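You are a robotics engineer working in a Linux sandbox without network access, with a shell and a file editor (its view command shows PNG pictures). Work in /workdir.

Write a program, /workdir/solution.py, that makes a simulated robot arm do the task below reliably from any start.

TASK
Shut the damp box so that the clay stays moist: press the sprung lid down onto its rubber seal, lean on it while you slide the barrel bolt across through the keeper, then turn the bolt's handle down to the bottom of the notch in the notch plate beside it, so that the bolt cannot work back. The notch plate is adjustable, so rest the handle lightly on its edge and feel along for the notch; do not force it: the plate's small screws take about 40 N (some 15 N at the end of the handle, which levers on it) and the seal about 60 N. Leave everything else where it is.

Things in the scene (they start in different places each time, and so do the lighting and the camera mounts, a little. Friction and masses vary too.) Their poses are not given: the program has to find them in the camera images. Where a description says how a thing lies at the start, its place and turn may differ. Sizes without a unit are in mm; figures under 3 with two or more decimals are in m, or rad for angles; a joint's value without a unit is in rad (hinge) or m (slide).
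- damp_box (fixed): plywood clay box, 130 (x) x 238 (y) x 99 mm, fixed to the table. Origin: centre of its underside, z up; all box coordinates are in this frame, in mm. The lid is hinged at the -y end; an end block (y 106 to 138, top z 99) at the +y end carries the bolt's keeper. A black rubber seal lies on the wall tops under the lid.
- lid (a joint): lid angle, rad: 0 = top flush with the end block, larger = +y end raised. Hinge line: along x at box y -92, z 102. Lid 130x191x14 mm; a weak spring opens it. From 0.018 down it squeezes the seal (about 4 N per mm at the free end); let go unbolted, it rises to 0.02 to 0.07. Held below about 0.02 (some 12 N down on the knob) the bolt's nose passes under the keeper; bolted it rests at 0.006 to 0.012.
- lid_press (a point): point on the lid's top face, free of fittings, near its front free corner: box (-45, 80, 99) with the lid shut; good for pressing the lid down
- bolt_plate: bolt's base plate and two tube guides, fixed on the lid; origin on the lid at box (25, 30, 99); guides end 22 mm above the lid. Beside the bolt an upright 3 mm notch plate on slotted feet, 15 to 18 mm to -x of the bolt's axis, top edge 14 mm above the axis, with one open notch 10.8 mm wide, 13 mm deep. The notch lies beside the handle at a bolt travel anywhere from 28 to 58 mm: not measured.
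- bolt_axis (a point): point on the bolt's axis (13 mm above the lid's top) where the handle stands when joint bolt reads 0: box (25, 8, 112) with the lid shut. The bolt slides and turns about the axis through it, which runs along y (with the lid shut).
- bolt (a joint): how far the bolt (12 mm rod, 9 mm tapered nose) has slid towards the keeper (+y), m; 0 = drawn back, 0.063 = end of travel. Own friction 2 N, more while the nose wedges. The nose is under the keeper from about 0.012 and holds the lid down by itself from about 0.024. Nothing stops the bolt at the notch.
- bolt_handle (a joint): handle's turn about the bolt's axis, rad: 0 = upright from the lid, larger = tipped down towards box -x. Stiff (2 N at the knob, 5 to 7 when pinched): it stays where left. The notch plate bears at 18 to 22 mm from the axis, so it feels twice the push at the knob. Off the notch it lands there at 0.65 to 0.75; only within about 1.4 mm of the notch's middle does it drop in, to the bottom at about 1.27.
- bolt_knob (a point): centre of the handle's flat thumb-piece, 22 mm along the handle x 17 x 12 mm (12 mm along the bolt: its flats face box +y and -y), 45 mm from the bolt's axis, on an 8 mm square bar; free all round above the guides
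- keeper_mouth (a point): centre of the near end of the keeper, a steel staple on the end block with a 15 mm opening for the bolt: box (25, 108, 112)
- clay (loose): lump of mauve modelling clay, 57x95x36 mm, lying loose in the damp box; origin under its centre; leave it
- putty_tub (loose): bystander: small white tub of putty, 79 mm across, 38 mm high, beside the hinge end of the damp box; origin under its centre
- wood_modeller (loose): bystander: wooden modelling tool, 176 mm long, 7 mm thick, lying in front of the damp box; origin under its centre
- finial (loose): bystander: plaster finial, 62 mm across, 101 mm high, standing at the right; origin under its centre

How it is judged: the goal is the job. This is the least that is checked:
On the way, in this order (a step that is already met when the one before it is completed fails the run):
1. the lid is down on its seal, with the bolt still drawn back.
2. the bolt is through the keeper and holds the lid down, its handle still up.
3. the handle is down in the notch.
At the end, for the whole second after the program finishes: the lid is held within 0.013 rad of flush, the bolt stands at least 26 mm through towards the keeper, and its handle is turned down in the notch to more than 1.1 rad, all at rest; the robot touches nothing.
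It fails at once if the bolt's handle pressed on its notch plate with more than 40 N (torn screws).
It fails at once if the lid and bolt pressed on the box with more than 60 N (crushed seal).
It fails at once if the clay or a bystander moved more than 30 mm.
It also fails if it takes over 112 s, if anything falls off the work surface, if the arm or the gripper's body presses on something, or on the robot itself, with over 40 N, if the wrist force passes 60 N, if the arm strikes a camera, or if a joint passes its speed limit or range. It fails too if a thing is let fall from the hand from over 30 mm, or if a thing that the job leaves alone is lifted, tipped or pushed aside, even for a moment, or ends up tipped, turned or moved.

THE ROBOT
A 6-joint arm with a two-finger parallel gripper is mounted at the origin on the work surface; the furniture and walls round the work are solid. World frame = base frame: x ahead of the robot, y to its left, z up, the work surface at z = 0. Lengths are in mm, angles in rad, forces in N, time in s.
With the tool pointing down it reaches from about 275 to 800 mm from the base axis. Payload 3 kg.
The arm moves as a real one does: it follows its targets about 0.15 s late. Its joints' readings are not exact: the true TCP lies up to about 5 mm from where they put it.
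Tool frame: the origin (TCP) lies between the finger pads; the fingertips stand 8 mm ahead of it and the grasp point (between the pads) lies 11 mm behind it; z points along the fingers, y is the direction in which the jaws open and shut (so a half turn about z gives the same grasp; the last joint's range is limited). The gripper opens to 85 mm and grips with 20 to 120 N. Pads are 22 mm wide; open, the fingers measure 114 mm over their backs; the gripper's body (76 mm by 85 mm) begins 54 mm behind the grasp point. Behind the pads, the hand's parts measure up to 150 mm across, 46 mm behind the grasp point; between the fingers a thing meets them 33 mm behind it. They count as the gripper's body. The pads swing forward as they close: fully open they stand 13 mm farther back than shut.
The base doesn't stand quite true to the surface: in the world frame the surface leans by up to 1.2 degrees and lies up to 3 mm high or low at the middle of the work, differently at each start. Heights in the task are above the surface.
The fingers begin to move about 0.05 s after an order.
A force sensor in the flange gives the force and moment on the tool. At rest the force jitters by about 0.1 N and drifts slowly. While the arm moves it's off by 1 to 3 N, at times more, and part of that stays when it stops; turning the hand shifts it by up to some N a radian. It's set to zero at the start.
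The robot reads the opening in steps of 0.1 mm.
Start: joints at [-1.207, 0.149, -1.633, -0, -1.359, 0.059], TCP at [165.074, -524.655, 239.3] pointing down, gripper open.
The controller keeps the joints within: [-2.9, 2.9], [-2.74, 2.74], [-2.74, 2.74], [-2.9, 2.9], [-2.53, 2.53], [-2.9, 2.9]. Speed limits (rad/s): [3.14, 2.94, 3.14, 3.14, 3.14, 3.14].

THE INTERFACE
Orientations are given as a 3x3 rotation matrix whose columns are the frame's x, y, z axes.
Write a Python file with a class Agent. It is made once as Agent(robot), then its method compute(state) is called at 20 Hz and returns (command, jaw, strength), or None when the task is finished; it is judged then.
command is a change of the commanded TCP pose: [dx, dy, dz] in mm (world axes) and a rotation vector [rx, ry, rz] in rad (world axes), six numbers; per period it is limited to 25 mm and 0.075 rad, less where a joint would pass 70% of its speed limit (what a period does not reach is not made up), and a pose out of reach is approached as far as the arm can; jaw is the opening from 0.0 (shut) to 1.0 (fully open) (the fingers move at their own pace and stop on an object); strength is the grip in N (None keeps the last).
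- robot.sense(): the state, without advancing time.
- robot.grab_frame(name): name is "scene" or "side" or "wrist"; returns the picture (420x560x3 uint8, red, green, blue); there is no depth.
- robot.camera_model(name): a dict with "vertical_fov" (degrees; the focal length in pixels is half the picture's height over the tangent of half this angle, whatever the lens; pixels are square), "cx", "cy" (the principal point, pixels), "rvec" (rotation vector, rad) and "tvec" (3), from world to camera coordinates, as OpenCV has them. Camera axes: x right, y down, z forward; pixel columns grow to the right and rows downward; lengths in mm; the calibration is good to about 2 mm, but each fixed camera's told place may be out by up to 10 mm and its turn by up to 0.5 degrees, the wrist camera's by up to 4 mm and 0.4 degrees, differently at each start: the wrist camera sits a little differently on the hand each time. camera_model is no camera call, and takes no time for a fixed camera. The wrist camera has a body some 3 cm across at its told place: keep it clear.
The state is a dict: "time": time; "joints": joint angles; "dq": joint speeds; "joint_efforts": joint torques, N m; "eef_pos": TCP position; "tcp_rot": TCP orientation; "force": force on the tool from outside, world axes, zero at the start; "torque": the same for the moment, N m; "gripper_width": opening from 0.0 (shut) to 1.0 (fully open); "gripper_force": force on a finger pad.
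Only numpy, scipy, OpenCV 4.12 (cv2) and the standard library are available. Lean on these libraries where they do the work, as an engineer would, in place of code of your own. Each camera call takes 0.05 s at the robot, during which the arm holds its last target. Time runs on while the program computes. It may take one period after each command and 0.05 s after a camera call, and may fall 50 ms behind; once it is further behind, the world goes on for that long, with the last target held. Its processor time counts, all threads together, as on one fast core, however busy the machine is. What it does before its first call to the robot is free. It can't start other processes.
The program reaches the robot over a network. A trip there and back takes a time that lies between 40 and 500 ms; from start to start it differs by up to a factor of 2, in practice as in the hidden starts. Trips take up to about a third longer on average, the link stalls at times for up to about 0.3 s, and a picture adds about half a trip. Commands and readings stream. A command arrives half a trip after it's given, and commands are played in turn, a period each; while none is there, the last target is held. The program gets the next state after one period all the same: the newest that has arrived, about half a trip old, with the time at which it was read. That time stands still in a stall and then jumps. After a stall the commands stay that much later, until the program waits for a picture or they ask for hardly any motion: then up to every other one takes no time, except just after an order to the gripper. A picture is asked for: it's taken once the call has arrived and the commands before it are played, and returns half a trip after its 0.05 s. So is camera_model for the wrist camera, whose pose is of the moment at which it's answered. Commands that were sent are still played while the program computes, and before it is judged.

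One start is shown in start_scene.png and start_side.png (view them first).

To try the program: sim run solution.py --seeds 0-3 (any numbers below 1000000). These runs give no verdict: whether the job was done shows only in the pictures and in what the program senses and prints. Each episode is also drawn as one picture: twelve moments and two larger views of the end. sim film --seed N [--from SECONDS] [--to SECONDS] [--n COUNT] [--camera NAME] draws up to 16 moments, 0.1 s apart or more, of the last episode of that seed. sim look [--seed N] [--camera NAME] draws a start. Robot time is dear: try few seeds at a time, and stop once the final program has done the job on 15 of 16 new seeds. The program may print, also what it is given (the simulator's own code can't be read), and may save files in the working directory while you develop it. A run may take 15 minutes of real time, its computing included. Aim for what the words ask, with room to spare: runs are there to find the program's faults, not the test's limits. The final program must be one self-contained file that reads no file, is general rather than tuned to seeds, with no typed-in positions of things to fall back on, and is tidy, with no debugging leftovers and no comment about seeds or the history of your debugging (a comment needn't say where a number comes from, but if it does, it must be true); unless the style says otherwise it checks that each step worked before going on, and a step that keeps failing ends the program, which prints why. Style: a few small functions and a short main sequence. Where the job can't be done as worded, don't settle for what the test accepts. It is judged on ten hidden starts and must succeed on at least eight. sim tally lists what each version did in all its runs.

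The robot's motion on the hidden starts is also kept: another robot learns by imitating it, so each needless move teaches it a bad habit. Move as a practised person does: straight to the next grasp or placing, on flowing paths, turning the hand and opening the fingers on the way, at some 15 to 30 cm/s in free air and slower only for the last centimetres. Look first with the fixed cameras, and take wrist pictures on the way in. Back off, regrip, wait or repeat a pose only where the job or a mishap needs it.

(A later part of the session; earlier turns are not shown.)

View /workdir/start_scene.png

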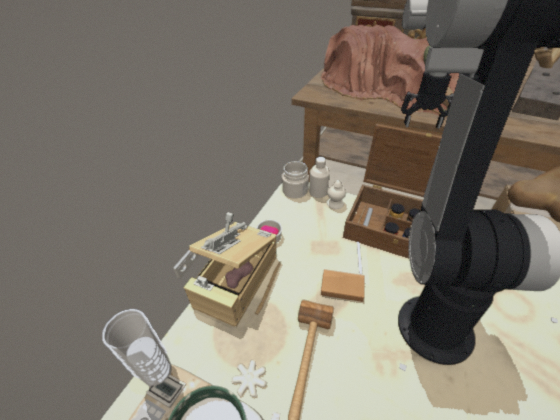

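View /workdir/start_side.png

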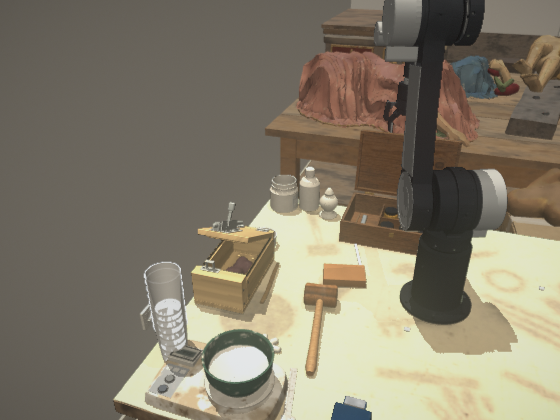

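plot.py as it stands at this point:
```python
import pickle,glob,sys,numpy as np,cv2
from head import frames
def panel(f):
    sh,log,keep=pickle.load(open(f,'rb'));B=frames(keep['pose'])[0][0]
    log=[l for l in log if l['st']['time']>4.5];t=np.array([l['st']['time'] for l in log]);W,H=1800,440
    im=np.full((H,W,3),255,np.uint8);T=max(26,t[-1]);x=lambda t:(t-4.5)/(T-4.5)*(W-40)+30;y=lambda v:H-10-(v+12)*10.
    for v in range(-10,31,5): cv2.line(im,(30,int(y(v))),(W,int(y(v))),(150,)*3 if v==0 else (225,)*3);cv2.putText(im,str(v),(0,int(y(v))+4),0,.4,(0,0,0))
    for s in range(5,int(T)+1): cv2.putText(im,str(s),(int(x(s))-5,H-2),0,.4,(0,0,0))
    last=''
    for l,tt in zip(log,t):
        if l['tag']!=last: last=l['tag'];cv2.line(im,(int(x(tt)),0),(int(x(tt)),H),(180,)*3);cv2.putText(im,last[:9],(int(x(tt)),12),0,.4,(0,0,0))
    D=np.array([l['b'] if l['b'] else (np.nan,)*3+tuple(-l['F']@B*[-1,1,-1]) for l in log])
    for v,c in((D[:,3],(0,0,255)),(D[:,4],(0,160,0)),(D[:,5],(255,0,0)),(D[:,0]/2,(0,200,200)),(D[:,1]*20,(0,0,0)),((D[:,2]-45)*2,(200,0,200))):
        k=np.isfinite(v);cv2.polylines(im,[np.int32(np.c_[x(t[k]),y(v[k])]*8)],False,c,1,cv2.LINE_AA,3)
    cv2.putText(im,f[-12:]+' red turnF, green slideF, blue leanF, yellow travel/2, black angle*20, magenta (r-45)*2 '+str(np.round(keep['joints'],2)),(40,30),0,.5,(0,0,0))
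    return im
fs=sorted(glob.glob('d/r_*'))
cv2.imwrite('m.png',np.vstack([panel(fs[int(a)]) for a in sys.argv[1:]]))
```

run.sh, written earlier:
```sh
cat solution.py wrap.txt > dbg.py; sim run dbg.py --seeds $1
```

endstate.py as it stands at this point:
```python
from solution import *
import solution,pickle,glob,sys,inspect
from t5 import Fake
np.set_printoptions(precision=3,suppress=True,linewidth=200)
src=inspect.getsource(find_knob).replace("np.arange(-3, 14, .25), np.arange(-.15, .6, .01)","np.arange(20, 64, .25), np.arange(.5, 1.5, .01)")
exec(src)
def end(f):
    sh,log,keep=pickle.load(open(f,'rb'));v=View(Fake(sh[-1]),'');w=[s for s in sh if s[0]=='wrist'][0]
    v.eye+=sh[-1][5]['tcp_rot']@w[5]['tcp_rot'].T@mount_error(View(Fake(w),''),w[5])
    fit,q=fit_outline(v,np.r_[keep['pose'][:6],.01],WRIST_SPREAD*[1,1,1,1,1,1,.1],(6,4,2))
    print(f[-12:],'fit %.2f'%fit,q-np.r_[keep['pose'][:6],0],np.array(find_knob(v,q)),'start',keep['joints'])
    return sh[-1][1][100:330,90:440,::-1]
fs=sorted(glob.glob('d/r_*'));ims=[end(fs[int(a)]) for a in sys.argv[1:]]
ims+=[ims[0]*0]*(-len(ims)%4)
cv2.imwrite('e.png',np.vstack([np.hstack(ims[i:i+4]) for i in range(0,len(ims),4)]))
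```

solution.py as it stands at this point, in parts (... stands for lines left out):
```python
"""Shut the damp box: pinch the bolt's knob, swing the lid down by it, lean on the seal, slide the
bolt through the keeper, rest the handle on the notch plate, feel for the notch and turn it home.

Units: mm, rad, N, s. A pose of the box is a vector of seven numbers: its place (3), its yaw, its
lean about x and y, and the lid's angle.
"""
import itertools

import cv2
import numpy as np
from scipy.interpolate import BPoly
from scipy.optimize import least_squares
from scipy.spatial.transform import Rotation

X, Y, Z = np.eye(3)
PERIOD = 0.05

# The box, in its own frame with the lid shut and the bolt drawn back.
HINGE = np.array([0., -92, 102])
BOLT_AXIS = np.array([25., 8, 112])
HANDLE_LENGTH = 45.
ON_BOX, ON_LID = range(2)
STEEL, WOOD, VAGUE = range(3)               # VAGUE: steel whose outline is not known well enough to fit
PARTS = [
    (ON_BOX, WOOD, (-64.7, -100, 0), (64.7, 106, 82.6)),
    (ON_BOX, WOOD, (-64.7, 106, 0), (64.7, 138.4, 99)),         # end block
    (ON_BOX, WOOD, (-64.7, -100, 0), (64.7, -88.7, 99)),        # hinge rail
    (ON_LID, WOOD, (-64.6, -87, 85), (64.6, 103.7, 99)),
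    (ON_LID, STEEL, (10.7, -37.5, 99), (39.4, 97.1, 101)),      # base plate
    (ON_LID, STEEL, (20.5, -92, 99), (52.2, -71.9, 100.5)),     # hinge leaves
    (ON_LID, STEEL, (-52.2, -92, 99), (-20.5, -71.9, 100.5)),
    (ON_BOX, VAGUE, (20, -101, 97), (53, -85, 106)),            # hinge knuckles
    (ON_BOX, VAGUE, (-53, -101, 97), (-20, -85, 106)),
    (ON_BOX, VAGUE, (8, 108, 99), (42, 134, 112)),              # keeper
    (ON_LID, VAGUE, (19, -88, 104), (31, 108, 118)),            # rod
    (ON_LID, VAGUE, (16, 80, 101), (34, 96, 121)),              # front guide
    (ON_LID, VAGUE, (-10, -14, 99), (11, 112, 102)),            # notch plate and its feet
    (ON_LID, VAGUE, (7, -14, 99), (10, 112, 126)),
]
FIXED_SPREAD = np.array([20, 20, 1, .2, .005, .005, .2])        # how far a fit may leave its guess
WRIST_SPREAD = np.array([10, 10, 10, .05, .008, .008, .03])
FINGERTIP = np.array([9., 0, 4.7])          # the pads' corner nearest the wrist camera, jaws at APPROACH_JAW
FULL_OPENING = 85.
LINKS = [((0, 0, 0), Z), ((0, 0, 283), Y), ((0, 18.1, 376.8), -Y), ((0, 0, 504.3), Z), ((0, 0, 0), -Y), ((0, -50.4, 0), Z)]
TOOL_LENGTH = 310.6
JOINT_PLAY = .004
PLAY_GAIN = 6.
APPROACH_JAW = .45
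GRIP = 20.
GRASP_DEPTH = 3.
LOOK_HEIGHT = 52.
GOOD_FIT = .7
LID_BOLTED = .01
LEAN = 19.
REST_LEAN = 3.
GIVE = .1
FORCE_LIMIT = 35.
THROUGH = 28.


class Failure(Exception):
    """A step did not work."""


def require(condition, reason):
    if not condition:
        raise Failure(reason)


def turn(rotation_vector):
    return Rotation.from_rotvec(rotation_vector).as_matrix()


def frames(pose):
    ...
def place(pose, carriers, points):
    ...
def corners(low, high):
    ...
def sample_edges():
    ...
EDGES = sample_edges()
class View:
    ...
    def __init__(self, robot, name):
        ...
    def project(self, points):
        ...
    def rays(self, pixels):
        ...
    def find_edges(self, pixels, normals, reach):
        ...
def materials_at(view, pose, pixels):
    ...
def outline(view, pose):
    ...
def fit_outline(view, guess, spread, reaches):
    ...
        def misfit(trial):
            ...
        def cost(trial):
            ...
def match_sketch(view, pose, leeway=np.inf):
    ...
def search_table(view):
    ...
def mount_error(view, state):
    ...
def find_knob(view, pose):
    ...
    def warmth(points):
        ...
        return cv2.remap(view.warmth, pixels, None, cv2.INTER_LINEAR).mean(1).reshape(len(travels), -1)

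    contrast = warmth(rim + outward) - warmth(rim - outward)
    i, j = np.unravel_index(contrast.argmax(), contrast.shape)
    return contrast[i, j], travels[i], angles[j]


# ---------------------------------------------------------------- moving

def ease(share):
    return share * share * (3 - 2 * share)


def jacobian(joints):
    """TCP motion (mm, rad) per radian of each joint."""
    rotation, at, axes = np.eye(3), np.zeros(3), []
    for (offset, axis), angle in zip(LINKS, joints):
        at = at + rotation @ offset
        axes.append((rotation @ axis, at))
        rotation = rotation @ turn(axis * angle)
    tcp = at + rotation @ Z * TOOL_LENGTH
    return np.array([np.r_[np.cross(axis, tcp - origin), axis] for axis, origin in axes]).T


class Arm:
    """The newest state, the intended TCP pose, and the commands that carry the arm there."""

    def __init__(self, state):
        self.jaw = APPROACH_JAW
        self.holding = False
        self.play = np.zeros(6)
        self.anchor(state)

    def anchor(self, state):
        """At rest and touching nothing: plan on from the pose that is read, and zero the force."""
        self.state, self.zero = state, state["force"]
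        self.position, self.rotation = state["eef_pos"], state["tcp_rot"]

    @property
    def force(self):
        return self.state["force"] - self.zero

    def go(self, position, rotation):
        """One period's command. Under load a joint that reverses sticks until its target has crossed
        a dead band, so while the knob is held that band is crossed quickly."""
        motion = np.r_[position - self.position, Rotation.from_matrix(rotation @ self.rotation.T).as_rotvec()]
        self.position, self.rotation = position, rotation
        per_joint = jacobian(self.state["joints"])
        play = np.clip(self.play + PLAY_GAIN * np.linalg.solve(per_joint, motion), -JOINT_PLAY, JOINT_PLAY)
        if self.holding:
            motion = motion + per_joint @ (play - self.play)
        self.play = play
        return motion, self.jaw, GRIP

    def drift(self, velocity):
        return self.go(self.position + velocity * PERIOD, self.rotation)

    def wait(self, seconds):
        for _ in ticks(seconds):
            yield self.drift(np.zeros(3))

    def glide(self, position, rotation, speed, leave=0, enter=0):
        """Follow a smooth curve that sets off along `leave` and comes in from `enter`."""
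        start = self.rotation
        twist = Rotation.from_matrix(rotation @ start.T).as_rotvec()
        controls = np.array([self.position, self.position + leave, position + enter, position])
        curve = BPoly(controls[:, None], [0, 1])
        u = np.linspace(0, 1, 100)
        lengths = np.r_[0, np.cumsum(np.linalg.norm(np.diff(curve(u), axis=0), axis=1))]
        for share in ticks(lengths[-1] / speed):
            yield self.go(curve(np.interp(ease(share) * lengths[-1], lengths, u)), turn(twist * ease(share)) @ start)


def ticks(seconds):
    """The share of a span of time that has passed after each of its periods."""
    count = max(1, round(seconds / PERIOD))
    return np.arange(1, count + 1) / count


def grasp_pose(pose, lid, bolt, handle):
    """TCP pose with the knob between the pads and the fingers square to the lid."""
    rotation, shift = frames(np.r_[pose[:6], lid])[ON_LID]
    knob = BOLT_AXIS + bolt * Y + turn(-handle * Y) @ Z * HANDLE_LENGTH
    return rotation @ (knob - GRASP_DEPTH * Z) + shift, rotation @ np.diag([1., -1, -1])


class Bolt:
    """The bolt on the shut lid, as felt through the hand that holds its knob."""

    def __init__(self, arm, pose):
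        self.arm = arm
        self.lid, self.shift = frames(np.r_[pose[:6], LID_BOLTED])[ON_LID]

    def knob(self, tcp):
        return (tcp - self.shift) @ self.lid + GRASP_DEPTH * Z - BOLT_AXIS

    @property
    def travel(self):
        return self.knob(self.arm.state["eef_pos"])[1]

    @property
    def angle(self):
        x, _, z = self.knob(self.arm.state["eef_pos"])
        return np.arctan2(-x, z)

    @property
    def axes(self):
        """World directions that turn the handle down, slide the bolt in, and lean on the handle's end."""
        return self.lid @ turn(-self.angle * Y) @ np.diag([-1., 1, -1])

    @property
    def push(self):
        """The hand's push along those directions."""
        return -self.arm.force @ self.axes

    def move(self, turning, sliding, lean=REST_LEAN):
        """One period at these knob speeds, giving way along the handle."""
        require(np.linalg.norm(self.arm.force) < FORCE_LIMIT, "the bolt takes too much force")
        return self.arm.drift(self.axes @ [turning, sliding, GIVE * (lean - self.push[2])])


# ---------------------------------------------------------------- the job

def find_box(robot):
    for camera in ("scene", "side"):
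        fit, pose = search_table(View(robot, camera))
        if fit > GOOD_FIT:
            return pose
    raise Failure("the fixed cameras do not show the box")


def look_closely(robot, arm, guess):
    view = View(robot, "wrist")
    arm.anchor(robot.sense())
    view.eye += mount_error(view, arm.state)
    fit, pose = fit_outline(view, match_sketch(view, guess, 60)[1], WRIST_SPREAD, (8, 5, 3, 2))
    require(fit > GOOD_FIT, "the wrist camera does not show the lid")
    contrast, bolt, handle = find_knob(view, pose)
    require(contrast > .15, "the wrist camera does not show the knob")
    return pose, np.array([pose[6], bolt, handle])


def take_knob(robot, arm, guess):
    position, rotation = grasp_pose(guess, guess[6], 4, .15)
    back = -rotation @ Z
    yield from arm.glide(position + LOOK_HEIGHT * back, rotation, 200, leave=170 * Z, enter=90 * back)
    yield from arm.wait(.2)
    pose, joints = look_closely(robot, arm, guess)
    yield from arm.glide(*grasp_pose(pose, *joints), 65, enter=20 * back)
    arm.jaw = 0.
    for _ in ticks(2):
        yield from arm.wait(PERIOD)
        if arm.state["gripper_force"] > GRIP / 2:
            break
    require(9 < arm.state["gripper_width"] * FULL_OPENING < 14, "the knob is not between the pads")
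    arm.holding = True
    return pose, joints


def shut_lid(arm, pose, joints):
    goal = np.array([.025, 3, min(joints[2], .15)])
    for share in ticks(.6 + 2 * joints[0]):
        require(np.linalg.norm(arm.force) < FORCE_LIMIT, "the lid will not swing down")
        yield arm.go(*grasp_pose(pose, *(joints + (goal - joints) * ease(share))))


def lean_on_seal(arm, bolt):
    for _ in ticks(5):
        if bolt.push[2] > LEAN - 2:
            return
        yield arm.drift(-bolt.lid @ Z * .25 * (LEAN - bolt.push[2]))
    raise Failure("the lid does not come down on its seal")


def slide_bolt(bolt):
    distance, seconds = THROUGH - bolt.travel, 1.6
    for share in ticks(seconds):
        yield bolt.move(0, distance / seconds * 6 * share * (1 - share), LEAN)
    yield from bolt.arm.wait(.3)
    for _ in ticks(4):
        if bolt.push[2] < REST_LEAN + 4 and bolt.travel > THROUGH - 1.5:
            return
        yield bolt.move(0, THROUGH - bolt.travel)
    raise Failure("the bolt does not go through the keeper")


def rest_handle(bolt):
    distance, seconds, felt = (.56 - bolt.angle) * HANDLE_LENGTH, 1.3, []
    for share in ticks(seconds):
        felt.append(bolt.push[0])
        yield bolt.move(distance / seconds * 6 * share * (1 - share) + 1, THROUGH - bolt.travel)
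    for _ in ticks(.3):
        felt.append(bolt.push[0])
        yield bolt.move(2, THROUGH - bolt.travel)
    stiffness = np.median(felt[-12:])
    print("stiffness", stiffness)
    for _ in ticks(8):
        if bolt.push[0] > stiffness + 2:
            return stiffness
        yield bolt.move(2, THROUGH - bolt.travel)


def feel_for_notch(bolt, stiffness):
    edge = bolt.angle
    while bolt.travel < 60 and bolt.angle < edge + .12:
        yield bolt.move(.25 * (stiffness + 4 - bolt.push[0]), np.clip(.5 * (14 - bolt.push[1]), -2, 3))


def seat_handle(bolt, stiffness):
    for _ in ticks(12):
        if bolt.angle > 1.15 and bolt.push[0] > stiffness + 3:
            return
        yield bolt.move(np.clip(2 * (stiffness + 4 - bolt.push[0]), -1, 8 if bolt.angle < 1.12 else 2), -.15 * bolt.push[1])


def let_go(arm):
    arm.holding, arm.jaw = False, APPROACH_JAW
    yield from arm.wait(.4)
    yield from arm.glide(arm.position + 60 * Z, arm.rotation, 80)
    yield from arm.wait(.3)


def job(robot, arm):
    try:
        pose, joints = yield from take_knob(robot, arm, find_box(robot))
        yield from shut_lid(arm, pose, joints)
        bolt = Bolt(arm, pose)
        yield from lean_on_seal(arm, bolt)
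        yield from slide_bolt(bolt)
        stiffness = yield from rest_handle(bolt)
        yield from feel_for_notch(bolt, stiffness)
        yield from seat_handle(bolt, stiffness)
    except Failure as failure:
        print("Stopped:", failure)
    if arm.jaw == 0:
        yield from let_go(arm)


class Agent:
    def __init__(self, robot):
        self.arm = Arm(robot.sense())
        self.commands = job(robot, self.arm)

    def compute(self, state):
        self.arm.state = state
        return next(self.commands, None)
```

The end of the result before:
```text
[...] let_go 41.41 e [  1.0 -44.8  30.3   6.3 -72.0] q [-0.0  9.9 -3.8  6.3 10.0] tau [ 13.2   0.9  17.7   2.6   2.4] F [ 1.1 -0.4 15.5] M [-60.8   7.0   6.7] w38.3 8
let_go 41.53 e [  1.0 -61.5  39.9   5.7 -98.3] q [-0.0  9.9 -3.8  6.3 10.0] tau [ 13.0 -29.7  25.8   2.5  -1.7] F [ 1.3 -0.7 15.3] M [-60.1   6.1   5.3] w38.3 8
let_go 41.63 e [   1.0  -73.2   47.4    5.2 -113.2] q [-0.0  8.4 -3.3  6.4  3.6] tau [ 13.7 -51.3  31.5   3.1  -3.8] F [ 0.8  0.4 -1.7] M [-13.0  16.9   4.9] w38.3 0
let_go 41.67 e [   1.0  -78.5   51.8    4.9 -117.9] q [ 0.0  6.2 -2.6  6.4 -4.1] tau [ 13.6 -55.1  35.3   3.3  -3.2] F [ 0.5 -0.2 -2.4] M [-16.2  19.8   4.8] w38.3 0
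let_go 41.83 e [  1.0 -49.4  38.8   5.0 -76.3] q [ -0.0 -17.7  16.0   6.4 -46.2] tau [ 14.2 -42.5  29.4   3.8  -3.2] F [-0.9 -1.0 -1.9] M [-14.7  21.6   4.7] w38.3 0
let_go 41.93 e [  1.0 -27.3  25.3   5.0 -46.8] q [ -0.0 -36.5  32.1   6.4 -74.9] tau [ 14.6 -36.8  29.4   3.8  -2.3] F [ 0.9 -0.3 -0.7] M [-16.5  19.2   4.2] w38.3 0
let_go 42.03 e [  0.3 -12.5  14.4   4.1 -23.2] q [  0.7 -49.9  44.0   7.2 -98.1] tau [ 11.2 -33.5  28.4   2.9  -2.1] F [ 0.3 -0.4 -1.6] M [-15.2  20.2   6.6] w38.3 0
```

```bash
cd /workdir; python3 - <<'E'
s=open('endstate.py').read()
a=s.index("src=");b=s.index("def end")
s=s[:a]+'''def knob_end(v,q):
    # outer end of the knob, seen from behind: its far top corner
    R,t=frames(q)[1];best=(-9,)
    rim=np.array([(0,y,55.7) for y in(-3,-1.5,0,1.5,3)]+[(0,y,z) for z in(38,42,46,50) for y in(-5.8,5.8)]);out=np.array([Z]*5+[-Y,Y]*4)
    for a in np.arange(.9,1.45,.01):
        eye=turn(Y*a)@((v.eye-t)@R-BOLT_AXIS);r=rim.copy();r[:5,0]=-6*np.clip((eye[2]-56)/25,-1,1)
        for s in np.arange(22,64,.25):
            g=lambda p:cv2.remap(v.warmth,np.float32(v.project((BOLT_AXIS+s*Y+p@turn(Y*a))@R.T+t))[None],None,cv2.INTER_LINEAR)[0]
            d=g(r+out)-g(r-out);best=max(best,(d[:5].mean()+d[5:].mean(),s,a))
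    return best
'''+s[b:].replace("find_knob(v,q)","knob_end(v,q)").replace("    return sh[-1][1][100:330,90:440,::-1]","""    im=cv2.resize(sh[-1][1][100:330,90:440,::-1],None,fx=4,fy=4,interpolation=cv2.INTER_CUBIC);R,t=frames(q)[1];s=knob_end(v,q)[1]
    for a,c in((1.27,(0,255,0)),(1.0,(0,0,255))):
        u=(v.project((BOLT_AXIS+s*Y+corners((-8.5,-6,34),(8.5,6,56))@turn(Y*a))@R.T+t)-[90,100]+.5)*4
        cv2.polylines(im,[cv2.convexHull(np.int32(u))],True,c)
    return im""").replace("ims+=[ims[0]*0]*(-len(ims)%4)\ncv2.imwrite('e.png',np.vstack([np.hstack(ims[i:i+4]) for i in range(0,len(ims),4)]))","cv2.imwrite('e.png',ims[0])")
open('endstate.py','w').write(s)
E
python3 endstate.py -1
```

View /workdir/e.png

```text
18959.70.pkl fit 0.89 [-0.359 -1.153  1.516  0.001 -0.002  0.001  0.01 ] [ 1.059 49.5    1.26 ] start [0.307 1.75  0.21 ]
```

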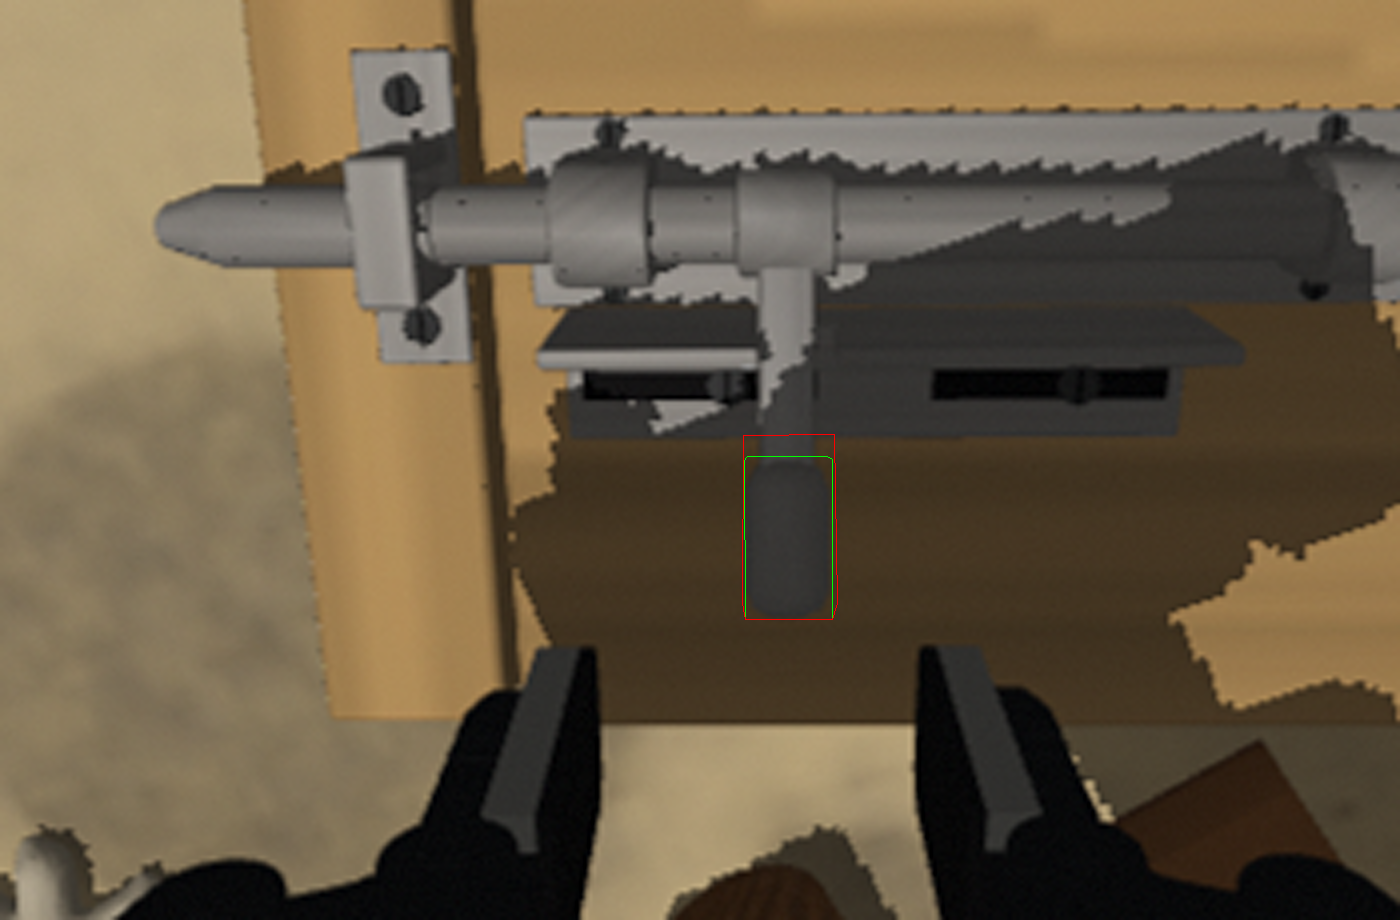

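```bash
cd /workdir; cat > bt.py <<'E'
import pickle,glob,sys,numpy as np
sh,log,keep=pickle.load(open(sorted(glob.glob('d/r_*'))[int(sys.argv[1])],'rb'))
for l in log[::int(sys.argv[4])]:
    if float(sys.argv[2])<l['st']['time']<float(sys.argv[3]) and l['b']: print(l['tag'][:6],'%.2f'%l['st']['time'],'s %.1f ang %.3f r %.1f | T %.1f Y %.1f R %.1f'%l['b'],'g %.0f'%l['st']['gripper_force'])
E
python3 bt.py -1 17.5 32 4
```

```text
rest_h 17.53 s 28.0 ang 0.686 r 47.6 | T 5.5 Y -2.3 R 2.6 g 24
rest_h 17.73 s 28.0 ang 0.695 r 47.6 | T 5.6 Y -1.8 R 4.2 g 24
rest_h 17.93 s 28.0 ang 0.706 r 47.6 | T 5.9 Y -2.4 R 3.8 g 24
rest_h 18.09 s 27.9 ang 0.713 r 47.6 | T 5.1 Y -2.0 R 3.0 g 24
rest_h 18.32 s 28.0 ang 0.722 r 47.7 | T 6.2 Y -2.3 R 2.7 g 24
rest_h 18.53 s 27.9 ang 0.731 r 47.7 | T 6.2 Y -2.3 R 2.8 g 24
rest_h 18.73 s 28.0 ang 0.739 r 47.7 | T 6.1 Y -2.3 R 3.0 g 24
rest_h 18.93 s 28.0 ang 0.745 r 47.7 | T 6.0 Y -1.8 R 3.8 g 24
rest_h 19.10 s 28.0 ang 0.752 r 47.7 | T 6.8 Y -1.5 R 3.6 g 24
rest_h 19.32 s 28.0 ang 0.758 r 47.7 | T 6.1 Y -1.7 R 3.2 g 24
feel_f 19.53 s 28.0 ang 0.764 r 47.7 | T 7.2 Y -1.2 R 3.6 g 24
feel_f 19.73 s 28.0 ang 0.768 r 47.7 | T 7.5 Y -2.1 R 4.3 g 24
feel_f 19.92 s 28.1 ang 0.771 r 47.7 | T 8.4 Y 0.3 R 3.8 g 24
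feel_f 20.10 s 28.1 ang 0.771 r 47.7 | T 7.2 Y 1.2 R 3.0 g 24
feel_f 20.33 s 28.3 ang 0.771 r 47.8 | T 7.1 Y 3.3 R 1.0 g 24
feel_f 20.51 s 28.4 ang 0.771 r 47.8 | T 7.1 Y 5.0 R -0.8 g 24
feel_f 20.73 s 28.6 ang 0.771 r 47.8 | T 6.9 Y 6.5 R -2.8 g 24
feel_f 20.93 s 29.0 ang 0.784 r 47.8 | T 8.5 Y 6.5 R 3.8 g 25
feel_f 21.13 s 29.5 ang 0.793 r 47.8 | T 8.5 Y 6.4 R 3.5 g 25
feel_f 21.31 s 29.9 ang 0.795 r 47.8 | T 7.0 Y 7.7 R 3.6 g 25
feel_f 21.53 s 30.7 ang 0.796 r 47.8 | T 8.1 Y 6.7 R 3.9 g 25
feel_f 21.68 s 31.1 ang 0.796 r 47.8 | T 8.0 Y 6.8 R 3.0 g 25
feel_f 21.91 s 31.7 ang 0.796 r 47.8 | T 8.6 Y 7.4 R 2.2 g 25
feel_f 22.12 s 32.5 ang 0.796 r 47.8 | T 8.4 Y 7.2 R 3.3 g 25
feel_f 22.15 s 32.5 ang 0.796 r 47.8 | T 7.9 Y 7.5 R 3.2 g 25
feel_f 22.53 s 33.6 ang 0.797 r 47.8 | T 8.8 Y 7.0 R 2.1 g 25
feel_f 22.72 s 34.0 ang 0.797 r 47.7 | T 8.9 Y 7.1 R 4.0 g 25
feel_f 22.94 s 34.7 ang 0.797 r 47.8 | T 9.1 Y 7.6 R 3.1 g 25
feel_f 23.12 s 35.2 ang 0.797 r 47.8 | T 9.4 Y 7.4 R 3.2 g 25
feel_f 23.27 s 35.6 ang 0.798 r 47.8 | T 9.0 Y 7.7 R 2.1 g 25
feel_f 23.52 s 36.5 ang 0.797 r 47.7 | T 9.0 Y 7.0 R 3.7 g 25
feel_f 23.73 s 37.1 ang 0.797 r 47.7 | T 9.1 Y 7.5 R 3.3 g 25
feel_f 23.87 s 37.5 ang 0.798 r 47.7 | T 8.9 Y 7.3 R 3.3 g 25
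feel_f 24.06 s 38.1 ang 0.798 r 47.7 | T 8.8 Y 7.3 R 2.5 g 25
feel_f 24.32 s 38.8 ang 0.798 r 47.7 | T 9.0 Y 7.2 R 2.0 g 25
feel_f 24.50 s 39.3 ang 0.798 r 47.8 | T 9.1 Y 7.5 R 1.6 g 25
feel_f 24.73 s 40.0 ang 0.799 r 47.7 | T 8.6 Y 7.2 R 4.3 g 25
feel_f 24.93 s 40.7 ang 0.799 r 47.7 | T 8.6 Y 6.5 R 3.3 g 25
feel_f 25.10 s 41.2 ang 0.800 r 47.7 | T 8.6 Y 7.1 R 3.0 g 25
feel_f 25.28 s 41.8 ang 0.804 r 47.7 | T 8.9 Y 6.8 R 3.3 g 25
feel_f 25.53 s 42.4 ang 0.815 r 47.8 | T 8.9 Y 6.5 R 3.8 g 25
feel_f 25.73 s 43.0 ang 0.815 r 47.8 | T 6.8 Y 7.0 R 3.4 g 25
feel_f 25.78 s 43.2 ang 0.815 r 47.8 | T 6.9 Y 6.0 R 2.7 g 24
feel_f 26.10 s 44.2 ang 0.816 r 47.8 | T 7.3 Y 5.7 R 1.7 g 24
feel_f 26.33 s 45.2 ang 0.820 r 47.8 | T 5.8 Y 2.6 R 2.8 g 24
feel_f 26.53 s 45.7 ang 0.828 r 47.8 | T 5.5 Y 3.5 R 2.3 g 24
feel_f 26.73 s 46.1 ang 0.836 r 47.8 | T 5.4 Y 3.8 R 2.3 g 24
feel_f 26.90 s 46.5 ang 0.843 r 47.9 | T 5.7 Y 4.3 R 1.8 g 24
feel_f 27.13 s 47.3 ang 0.846 r 47.9 | T 3.7 Y 4.1 R 2.6 g 24
feel_f 27.33 s 47.9 ang 0.847 r 47.9 | T 4.4 Y 3.7 R 1.5 g 24
feel_f 27.53 s 48.6 ang 0.847 r 47.8 | T 5.5 Y 3.6 R 3.3 g 24
feel_f 27.73 s 49.0 ang 0.851 r 47.9 | T 5.0 Y 5.8 R 3.1 g 24
feel_f 27.91 s 49.3 ang 0.858 r 47.9 | T 6.1 Y 7.8 R 3.3 g 25
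feel_f 28.08 s 49.6 ang 0.864 r 47.9 | T 6.7 Y 9.2 R 3.4 g 25
feel_f 28.32 s 49.8 ang 0.869 r 47.9 | T 6.7 Y 10.6 R 4.5 g 25
feel_f 28.42 s 49.9 ang 0.872 r 47.9 | T 6.3 Y 11.2 R 4.7 g 25
seat_h 28.72 s 50.4 ang 0.883 r 47.9 | T 7.3 Y 13.0 R 4.6 g 25
seat_h 28.94 s 50.5 ang 0.884 r 47.9 | T 7.8 Y 14.1 R 4.0 g 25
seat_h 29.13 s 50.5 ang 0.885 r 47.9 | T 7.6 Y 14.8 R 3.7 g 25
seat_h 29.33 s 50.5 ang 0.889 r 47.8 | T 7.9 Y 13.1 R 6.4 g 25
seat_h 29.53 s 50.3 ang 0.910 r 47.6 | T 7.8 Y 9.4 R 8.5 g 25
seat_h 29.71 s 50.2 ang 0.916 r 47.7 | T 8.0 Y 9.1 R 6.0 g 25
seat_h 29.93 s 49.7 ang 0.940 r 47.9 | T 6.0 Y 8.1 R 3.7 g 25
seat_h 30.13 s 49.6 ang 0.946 r 47.9 | T 6.4 Y 8.8 R 4.9 g 25
seat_h 30.33 s 49.4 ang 0.957 r 47.9 | T 7.7 Y 7.6 R 5.9 g 25
seat_h 30.53 s 49.2 ang 0.973 r 47.9 | T 8.3 Y 5.9 R 6.1 g 25
seat_h 30.69 s 49.0 ang 0.987 r 47.9 | T 7.1 Y 4.6 R 6.4 g 25
seat_h 30.90 s 48.7 ang 1.009 r 47.9 | T 7.0 Y 1.5 R 7.0 g 25
seat_h 31.12 s 48.8 ang 1.030 r 48.1 | T 6.4 Y 5.4 R 3.1 g 25
seat_h 31.33 s 48.9 ang 1.053 r 48.2 | T 6.8 Y 5.7 R 2.1 g 25
seat_h 31.52 s 48.9 ang 1.070 r 48.3 | T 6.7 Y 5.7 R 2.3 g 25
seat_h 31.73 s 48.8 ang 1.092 r 48.4 | T 6.1 Y 4.8 R 2.5 g 25
seat_h 31.82 s 48.8 ang 1.101 r 48.4 | T 6.6 Y 3.8 R 2.5 g 25
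```

```bash
cd /workdir; python3 - <<'E'
s=open('solution.py').read()
mid=s[s.index("class Failure"):s.index("# ---------------------------------------------------------------- moving")]
parts=s[s.index("ON_BOX, ON_LID = range"):s.index("FIXED_SPREAD = np")]
head='''"""Shut the damp box: pinch the bolt's knob, swing the lid down by it, lean on the seal, slide the
bolt through the keeper, rest the handle on the notch plate, feel for the notch and turn it home.

Units: mm, rad, N, s. A pose of the box is a vector of seven numbers: its place (3), its yaw, its
lean about x and y, and the lid's angle. The steps are generators that yield one command a period.
"""
import itertools

import cv2
import numpy as np
from scipy.interpolate import BPoly
from scipy.optimize import least_squares
from scipy.spatial.transform import Rotation

X, Y, Z = np.eye(3)
PERIOD = .05

# The box, in its own frame with the lid shut and the bolt drawn back.
HINGE = np.array([0., -92, 102])
BOLT_AXIS = np.array([25., 8, 112])
KNOB_RADIUS = 45.
PIVOT_RADIUS = 56.                  # the pinched knob swivels between the pads about its outer end
LID_BOLTED = .01
THROUGH, TRAVEL_END = 28., 60.5     # the bolt travels between which the notch is sought
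'''+parts+'''
# Seeing.
FIXED_SPREAD = np.array([20, 20, 1, .2, .005, .005, .2])        # how far a fit may leave its guess
WRIST_SPREAD = np.array([10, 10, 10, .05, .008, .008, .03])
GOOD_FIT = .7
LOOK_HEIGHT = 50.
FINGERTIP = np.array([9., 0, 4.7])  # tool frame: the pads' corner as the wrist camera sees it at OPEN_JAW

# The arm: each joint's offset from the one before, and its axis.
LINKS = [((0, 0, 0), Z), ((0, 0, 283), Y), ((0, 18.1, 376.8), -Y),
         ((0, 0, 504.3), Z), ((0, 0, 0), -Y), ((0, -50.4, 0), Z)]
TOOL_LENGTH = 310.6
JOINT_PLAY = .004                   # half the dead band that friction gives a joint in contact
PLAY_GAIN = 6.                      # how much faster than the intended motion that band is crossed
FULL_OPENING = 85.
OPEN_JAW = .45
GRIP = 20.
GRASP_OFFSET = np.array([2., 0, 1])  # TCP from the knob's centre: keeps the tips off the lid at the end

# Forces at the knob.
LEAN = 19.                          # holds the lid on its seal
REST_LEAN = 3.                      # along the handle once the bolt holds the lid
TOUCH = 3.5                         # on the notch plate, beyond what turning the handle takes
SLIDE_PUSH = 16.                    # the most that is spent on sliding the bolt along the notch plate
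FORCE_LIMIT = 35.
GIVE = .15                          # mm/s that the hand yields per N along the handle


'''
tail='''# ---------------------------------------------------------------- moving

def ticks(seconds):
    """The share of a span of time that has passed after each of its periods."""
    count = max(1, round(seconds / PERIOD))
    return np.arange(1, count + 1) / count


def ease(share):
    return share * share * (3 - 2 * share)


def stroke(distance, seconds, end_speed=0.):
    """Speeds, a period each, that cover a distance smoothly from rest."""
    share = ticks(seconds)
    return (distance / seconds - end_speed / 2) * 6 * share * (1 - share) + end_speed * share


def between(rotation, other):
    return Rotation.from_matrix(other @ rotation.T).as_rotvec()


def jacobian(joints):
    """TCP motion (mm, rad) per radian of each joint."""
    rotation, at, axes = np.eye(3), np.zeros(3), []
    for (offset, axis), angle in zip(LINKS, joints):
        at = at + rotation @ offset
        axes.append((rotation @ axis, at))
        rotation = rotation @ turn(axis * angle)
    tcp = at + rotation @ Z * TOOL_LENGTH
    return np.array([np.r_[np.cross(axis, tcp - origin), axis] for axis, origin in axes]).T


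class Arm:
    """The newest state, the intended TCP pose, and the commands that carry the arm there."""

    def __init__(self, state):
        self.jaw, self.holding = OPEN_JAW, False
        self.play = np.zeros(6)         # where each joint stands in its dead band
        self.extra = np.zeros(6)        # what crossing dead bands has added to the commanded pose
        self.stale = 0                  # periods without a new state
        self.anchor(state)

    def anchor(self, state):
        """At rest and touching nothing: plan on from the pose that is read, and zero the force."""
        self.state, self.zero = state, state["force"]
        self.position, self.rotation = state["eef_pos"], state["tcp_rot"]

    def update(self, state):
        self.stale = self.stale + 1 if state["time"] <= self.state["time"] else 0
        self.state = state

    @property
    def force(self):
        return self.state["force"] - self.zero

    def go(self, position, rotation):
        """One period's command. In contact a joint that reverses sticks until its target has crossed
        a dead band, so while the knob is held that band is crossed quickly."""
        motion = np.r_[position - self.position, between(self.rotation, rotation)]
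        self.position, self.rotation = position, rotation
        per_joint = jacobian(self.state["joints"])
        play = np.clip(self.play + PLAY_GAIN * np.linalg.solve(per_joint, motion), -JOINT_PLAY, JOINT_PLAY)
        extra = per_joint @ (play - self.play) * self.holding
        self.play, self.extra = play, self.extra + extra
        return motion + extra, self.jaw, GRIP

    def drift(self, velocity):
        require(np.linalg.norm(self.force) < FORCE_LIMIT, "the hand meets too much force")
        return self.go(self.position + velocity * PERIOD, self.rotation)

    def wait(self, seconds):
        for _ in ticks(seconds):
            yield self.go(self.position, self.rotation)

    def glide(self, position, rotation, speed, leave=0, enter=0):
        """Follow a smooth curve at a mean speed; it sets off along `leave` and comes in from `enter`."""
        start, twist = self.rotation, between(self.rotation, rotation)
        curve = BPoly(np.array([self.position, self.position + leave, position + enter, position])[:, None], [0, 1])
        u = np.linspace(0, 1, 100)
        lengths = np.r_[0, np.cumsum(np.linalg.norm(np.diff(curve(u), axis=0), axis=1))]
        for share in ease(ticks(max(lengths[-1] / speed, .3))):
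            yield self.go(curve(np.interp(share * lengths[-1], lengths, u)), turn(twist * share) @ start)

    def release(self):
        """Take the strain out of the commanded pose, so that the hand does not jump, and let go."""
        self.position, self.rotation = self.position + self.extra[:3], turn(self.extra[3:]) @ self.rotation
        self.holding, self.extra = False, np.zeros(6)
        yield self.go(self.state["eef_pos"], self.state["tcp_rot"])
        self.jaw = OPEN_JAW
        yield from self.wait(.25)


def handle_direction(angle):
    return turn(-angle * Y) @ Z


def pivot_to_tcp(grasp_angle):
    """From the knob's pivot to the TCP, in the lid's axes, for a handle taken at this angle."""
    return GRASP_OFFSET + (KNOB_RADIUS - PIVOT_RADIUS) * handle_direction(grasp_angle)


def hand_pose(pose, joints, grasp_angle):
    """TCP pose for these joints (lid, bolt, handle), with the fingers square to the lid."""
    lid, travel, angle = joints
    rotation, shift = frames(np.r_[pose[:6], lid])[ON_LID]
    tcp = BOLT_AXIS + travel * Y + PIVOT_RADIUS * handle_direction(angle) + pivot_to_tcp(grasp_angle)
    return rotation @ tcp + shift, rotation @ np.diag([1., -1, -1])


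class Bolt:
    """The bolt on the shut lid, as felt through the hand that holds its knob."""

    def __init__(self, arm, pose, grasp_angle):
        self.arm = arm
        self.lid, shift = frames(np.r_[pose[:6], LID_BOLTED])[ON_LID]
        self.origin = self.lid @ (BOLT_AXIS + pivot_to_tcp(grasp_angle)) + shift

    def angle_at(self, tcp):
        x, _, z = (tcp - self.origin) @ self.lid
        return np.arctan2(-x, z)

    def axes_at(self, tcp):
        """World directions that turn the handle down, slide the bolt in, and lean on the handle's end."""
        return self.lid @ turn(-self.angle_at(tcp) * Y) @ np.diag([-1., 1, -1])

    @property
    def pivot(self):
        return (self.arm.state["eef_pos"] - self.origin) @ self.lid

    @property
    def travel(self):
        return self.pivot[1]

    @property
    def angle(self):
        return self.angle_at(self.arm.state["eef_pos"])

    @property
    def push(self):
        """The hand's push: turning, sliding, leaning."""
        return -self.arm.force @ self.axes_at(self.arm.state["eef_pos"])

    def move(self, turning, sliding, lean=REST_LEAN):
        """One period at these knob speeds, yielding along the handle to keep the lean."""
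        return self.arm.drift(self.axes_at(self.arm.position) @ [turning, sliding, GIVE * (lean - self.push[2])])

    def feel(self, turning, sliding):
        """Like move, but never blind: the hand stands still while the link stalls."""
        return self.move(turning, sliding) if self.arm.stale < 2 else self.arm.drift(np.zeros(3))


# ---------------------------------------------------------------- the job

def find_box(robot):
    for camera in ("scene", "side"):
        fit, pose = search_table(View(robot, camera))
        if fit > GOOD_FIT:
            return pose
    raise Failure("the fixed cameras do not show the box")


def look_closely(robot, arm, guess):
    """From a wrist picture: the box's pose, and its joints (lid, bolt, handle)."""
    view = View(robot, "wrist")
    arm.anchor(robot.sense())
    view.eye += mount_error(view, arm.state)
    fit, pose = fit_outline(view, match_sketch(view, guess, 60)[1], WRIST_SPREAD, (8, 5, 3, 2))
    require(fit > GOOD_FIT, "the wrist camera does not show the lid")
    contrast, travel, angle = find_knob(view, pose)
    require(contrast > .15, "the wrist camera does not show the knob")
    return pose, np.array([pose[6], travel, angle])


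def pinch(arm):
    arm.jaw = 0.
    for _ in ticks(2):
        yield from arm.wait(PERIOD)
        if arm.state["gripper_force"] > GRIP / 2:
            break
    require(9 < arm.state["gripper_width"] * FULL_OPENING < 15, "the knob is not between the pads")
    arm.holding = True


def take_knob(robot, arm, pose):
    """Rise over the clutter, look at the lid on the way in, and pinch the knob by its flats."""
    speed, rise = 200, 170
    for tries_left in (2, 1, 0):
        position, rotation = hand_pose(pose, (pose[6], 4, .15), .15)
        back = -rotation @ Z
        yield from arm.glide(position + LOOK_HEIGHT * back, rotation, speed, rise * Z, rise / 2 * back)
        yield from arm.wait(.2)
        try:
            pose, joints = look_closely(robot, arm, pose)
            yield from arm.glide(*hand_pose(pose, joints, joints[2]), 65, enter=20 * back)
            yield from pinch(arm)
            return pose, joints
        except Failure:
            if not tries_left:
                raise
            speed, rise = 80, 0
            yield from arm.release()


def shut_lid(arm, pose, joints):
    """Swing the lid to just above its seal, with the bolt drawn back and the handle up; then lean on it."""
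    goal = np.array([.022, 3.5, min(joints[2], .2)])
    for share in ease(ticks(.6 + 2 * joints[0])):
        require(np.linalg.norm(arm.force) < FORCE_LIMIT, "the lid will not swing down")
        yield arm.go(*hand_pose(pose, joints + (goal - joints) * share, joints[2]))
    bolt = Bolt(arm, pose, joints[2])
    for _ in ticks(6):
        if bolt.push[2] > LEAN - 3 and np.hypot(*bolt.pivot[::2]) < PIVOT_RADIUS + 3:
            return bolt
        yield bolt.move(0, 0, LEAN + 3)
    raise Failure("the lid does not come down on its seal")


def slide_bolt(bolt):
    """Slide the bolt through the keeper while leaning, then ease off to see that it holds the lid."""
    for speed in stroke(THROUGH - bolt.travel, 1.5):
        yield bolt.move(0, speed, LEAN)
    for share in ticks(5):
        if bolt.push[2] < REST_LEAN + 3 and bolt.travel > THROUGH - 1:
            require(np.hypot(*bolt.pivot[::2]) < PIVOT_RADIUS + 3, "the bolt does not hold the lid down")
            return
        arrived = share > .08
        yield bolt.move(0, arrived * np.clip(THROUGH - bolt.travel, -2, 3), 0 if bolt.travel > 24 else LEAN)
    raise Failure("the bolt does not go through the keeper")


def rest_handle(bolt):
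    """Turn the handle until it rests on the notch plate. Returns the push that turning it takes."""
    felt = []
    for speed in np.r_[stroke((.56 - bolt.angle) * PIVOT_RADIUS, 1.3, 4), np.full(6, 4)]:
        felt.append(bolt.push[0])
        yield bolt.move(speed, 0)
    drag = np.median(felt[-14:])
    for _ in ticks(8):
        felt.append(bolt.push[0])
        if np.mean(felt[-3:]) > drag + TOUCH / 2 or bolt.angle > .8:
            return drag
        yield bolt.feel(3.5, 0)
    raise Failure("the handle does not turn")


def feel_for_notch(bolt, drag):
    """Slide the resting handle along the plate's edge, and back if need be, until it sinks."""
    edge = min(bolt.angle, .72)
    for way, end, pace in ((1, TRAVEL_END, 4), (-1, THROUGH - 1.5, 2.5), (1, TRAVEL_END, 2)):
        for _ in ticks(25):
            sunk = bolt.angle - edge
            if sunk > .12:
                return
            if way * (bolt.travel - end) > 0:
                break
            edge += np.clip(sunk, -.01 * PERIOD, .01 * PERIOD)      # forgets settling, not a real drop
            turning, sliding, _ = bolt.push
            allowed = SLIDE_PUSH * np.interp(sunk, (.03, .09), (1, 0))
            yield bolt.feel(np.clip(.5 * (drag + TOUCH - turning), -3, 3),
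                            way * np.clip(.5 * (allowed - way * sliding), -1, pace))
    raise Failure("no notch was felt")


def seat_handle(bolt, drag):
    """Turn the handle down, clear of the notch's sides, until it stops at the bottom."""
    felt = []
    for _ in ticks(15):
        turning, sliding, _ = bolt.push
        felt.append(turning)
        if bolt.angle > 1.15 and np.median(felt[-7:]) > drag + TOUCH:
            require(bolt.travel > 26, "the bolt has worked back")
            return
        require(bolt.angle < 1.5, "the knob slips in the fingers")
        pace = np.interp(bolt.angle, (.95, 1.12), (11, 4))
        yield bolt.feel(np.clip(pace * (drag + TOUCH + 1.5 - turning) / 4, -2, pace), -.2 * sliding)
    raise Failure("the handle does not reach the bottom of the notch")


def job(robot, arm):
    try:
        pose, joints = yield from take_knob(robot, arm, find_box(robot))
        bolt = yield from shut_lid(arm, pose, joints)
        yield from slide_bolt(bolt)
        drag = yield from rest_handle(bolt)
        yield from feel_for_notch(bolt, drag)
        yield from seat_handle(bolt, drag)
        print("The box is shut and bolted.")
    except Failure as failure:
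        print("Stopped:", failure)
    if arm.jaw == 0:
        yield from arm.release()
        yield from arm.glide(arm.position - 60 * arm.rotation @ Z, arm.rotation, 100)
        yield from arm.wait(.2)


class Agent:
    def __init__(self, robot):
        self.arm = Arm(robot.sense())
        self.commands = job(robot, self.arm)

    def compute(self, state):
        self.arm.update(state)
        return next(self.commands, None)
'''
open('solution.py','w').write(head+mid+tail)
w=open('wrap.txt').read().replace("'stiffness'","'drag'").replace("np.hypot(*b.knob(st['eef_pos'])[::2])","np.hypot(*b.pivot[::2])-11")
w=w.replace("        b = L.get('bolt')\n","        b = L.get('bolt') or (s.commands.gi_yieldfrom and s.commands.gi_yieldfrom.gi_frame.f_locals.get('bolt'))\n")
open('wrap.txt','w').write(w)
E
sed -i 's/T=max(26/T=max(24/' plot.py
sh run.sh 1-3; python3 plot.py -3 -2 -1; python3 endstate.py -3 -2 -1
```

View /workdir/m.png

```text
seed 1: ran (37.35 s, 0.28 s of it while the program computed)
  peaks (forces smoothed over 0.04 s; joint_speed as a share of its limit): {'wrist_N': 20.36, 'joint_speed': 0.16}
  printed:
    The box is shut and bolted.
    /workdir/d/r_1799219345.01.pkl
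seed 2: ran (43.05 s, 0.28 s of it while the program computed)
  peaks (forces smoothed over 0.04 s; joint_speed as a share of its limit): {'wrist_N': 24.36, 'joint_speed': 0.17}
  printed:
    The box is shut and bolted.
    /workdir/d/r_1799219349.92.pkl
seed 3: ran (33.05 s, 0.27 s of it while the program computed)
  peaks (forces smoothed over 0.04 s; joint_speed as a share of its limit): {'wrist_N': 20.42, 'joint_speed': 0.19}
  printed:
    The box is shut and bolted.
    /workdir/d/r_1799219342.06.pkl
seed 1 drawn, picture: /workdir/pics/film_11_1.png
seed 2 drawn, picture: /workdir/pics/film_11_2.png
seed 3 drawn, picture: /workdir/pics/film_11_3.png
3 run
19342.06.pkl fit 0.88 [ 3.073 -1.848  3.739  0.002 -0.005 -0.003  0.013] [ 1.04 39.75  1.28] start [0.3  6.75 0.1 ]
19345.01.pkl fit 0.87 [-0.923 -0.679  1.446  0.002  0.002  0.004  0.02 ] [ 0.988 60.25   1.27 ] start [0.487 2.75  0.15 ]
19349.92.pkl fit 0.89 [ 1.158 -2.124  2.854 -0.001 -0.002 -0.004  0.012] [ 1.109 53.5    1.22 ] start [0.385 4.    0.28 ]
```

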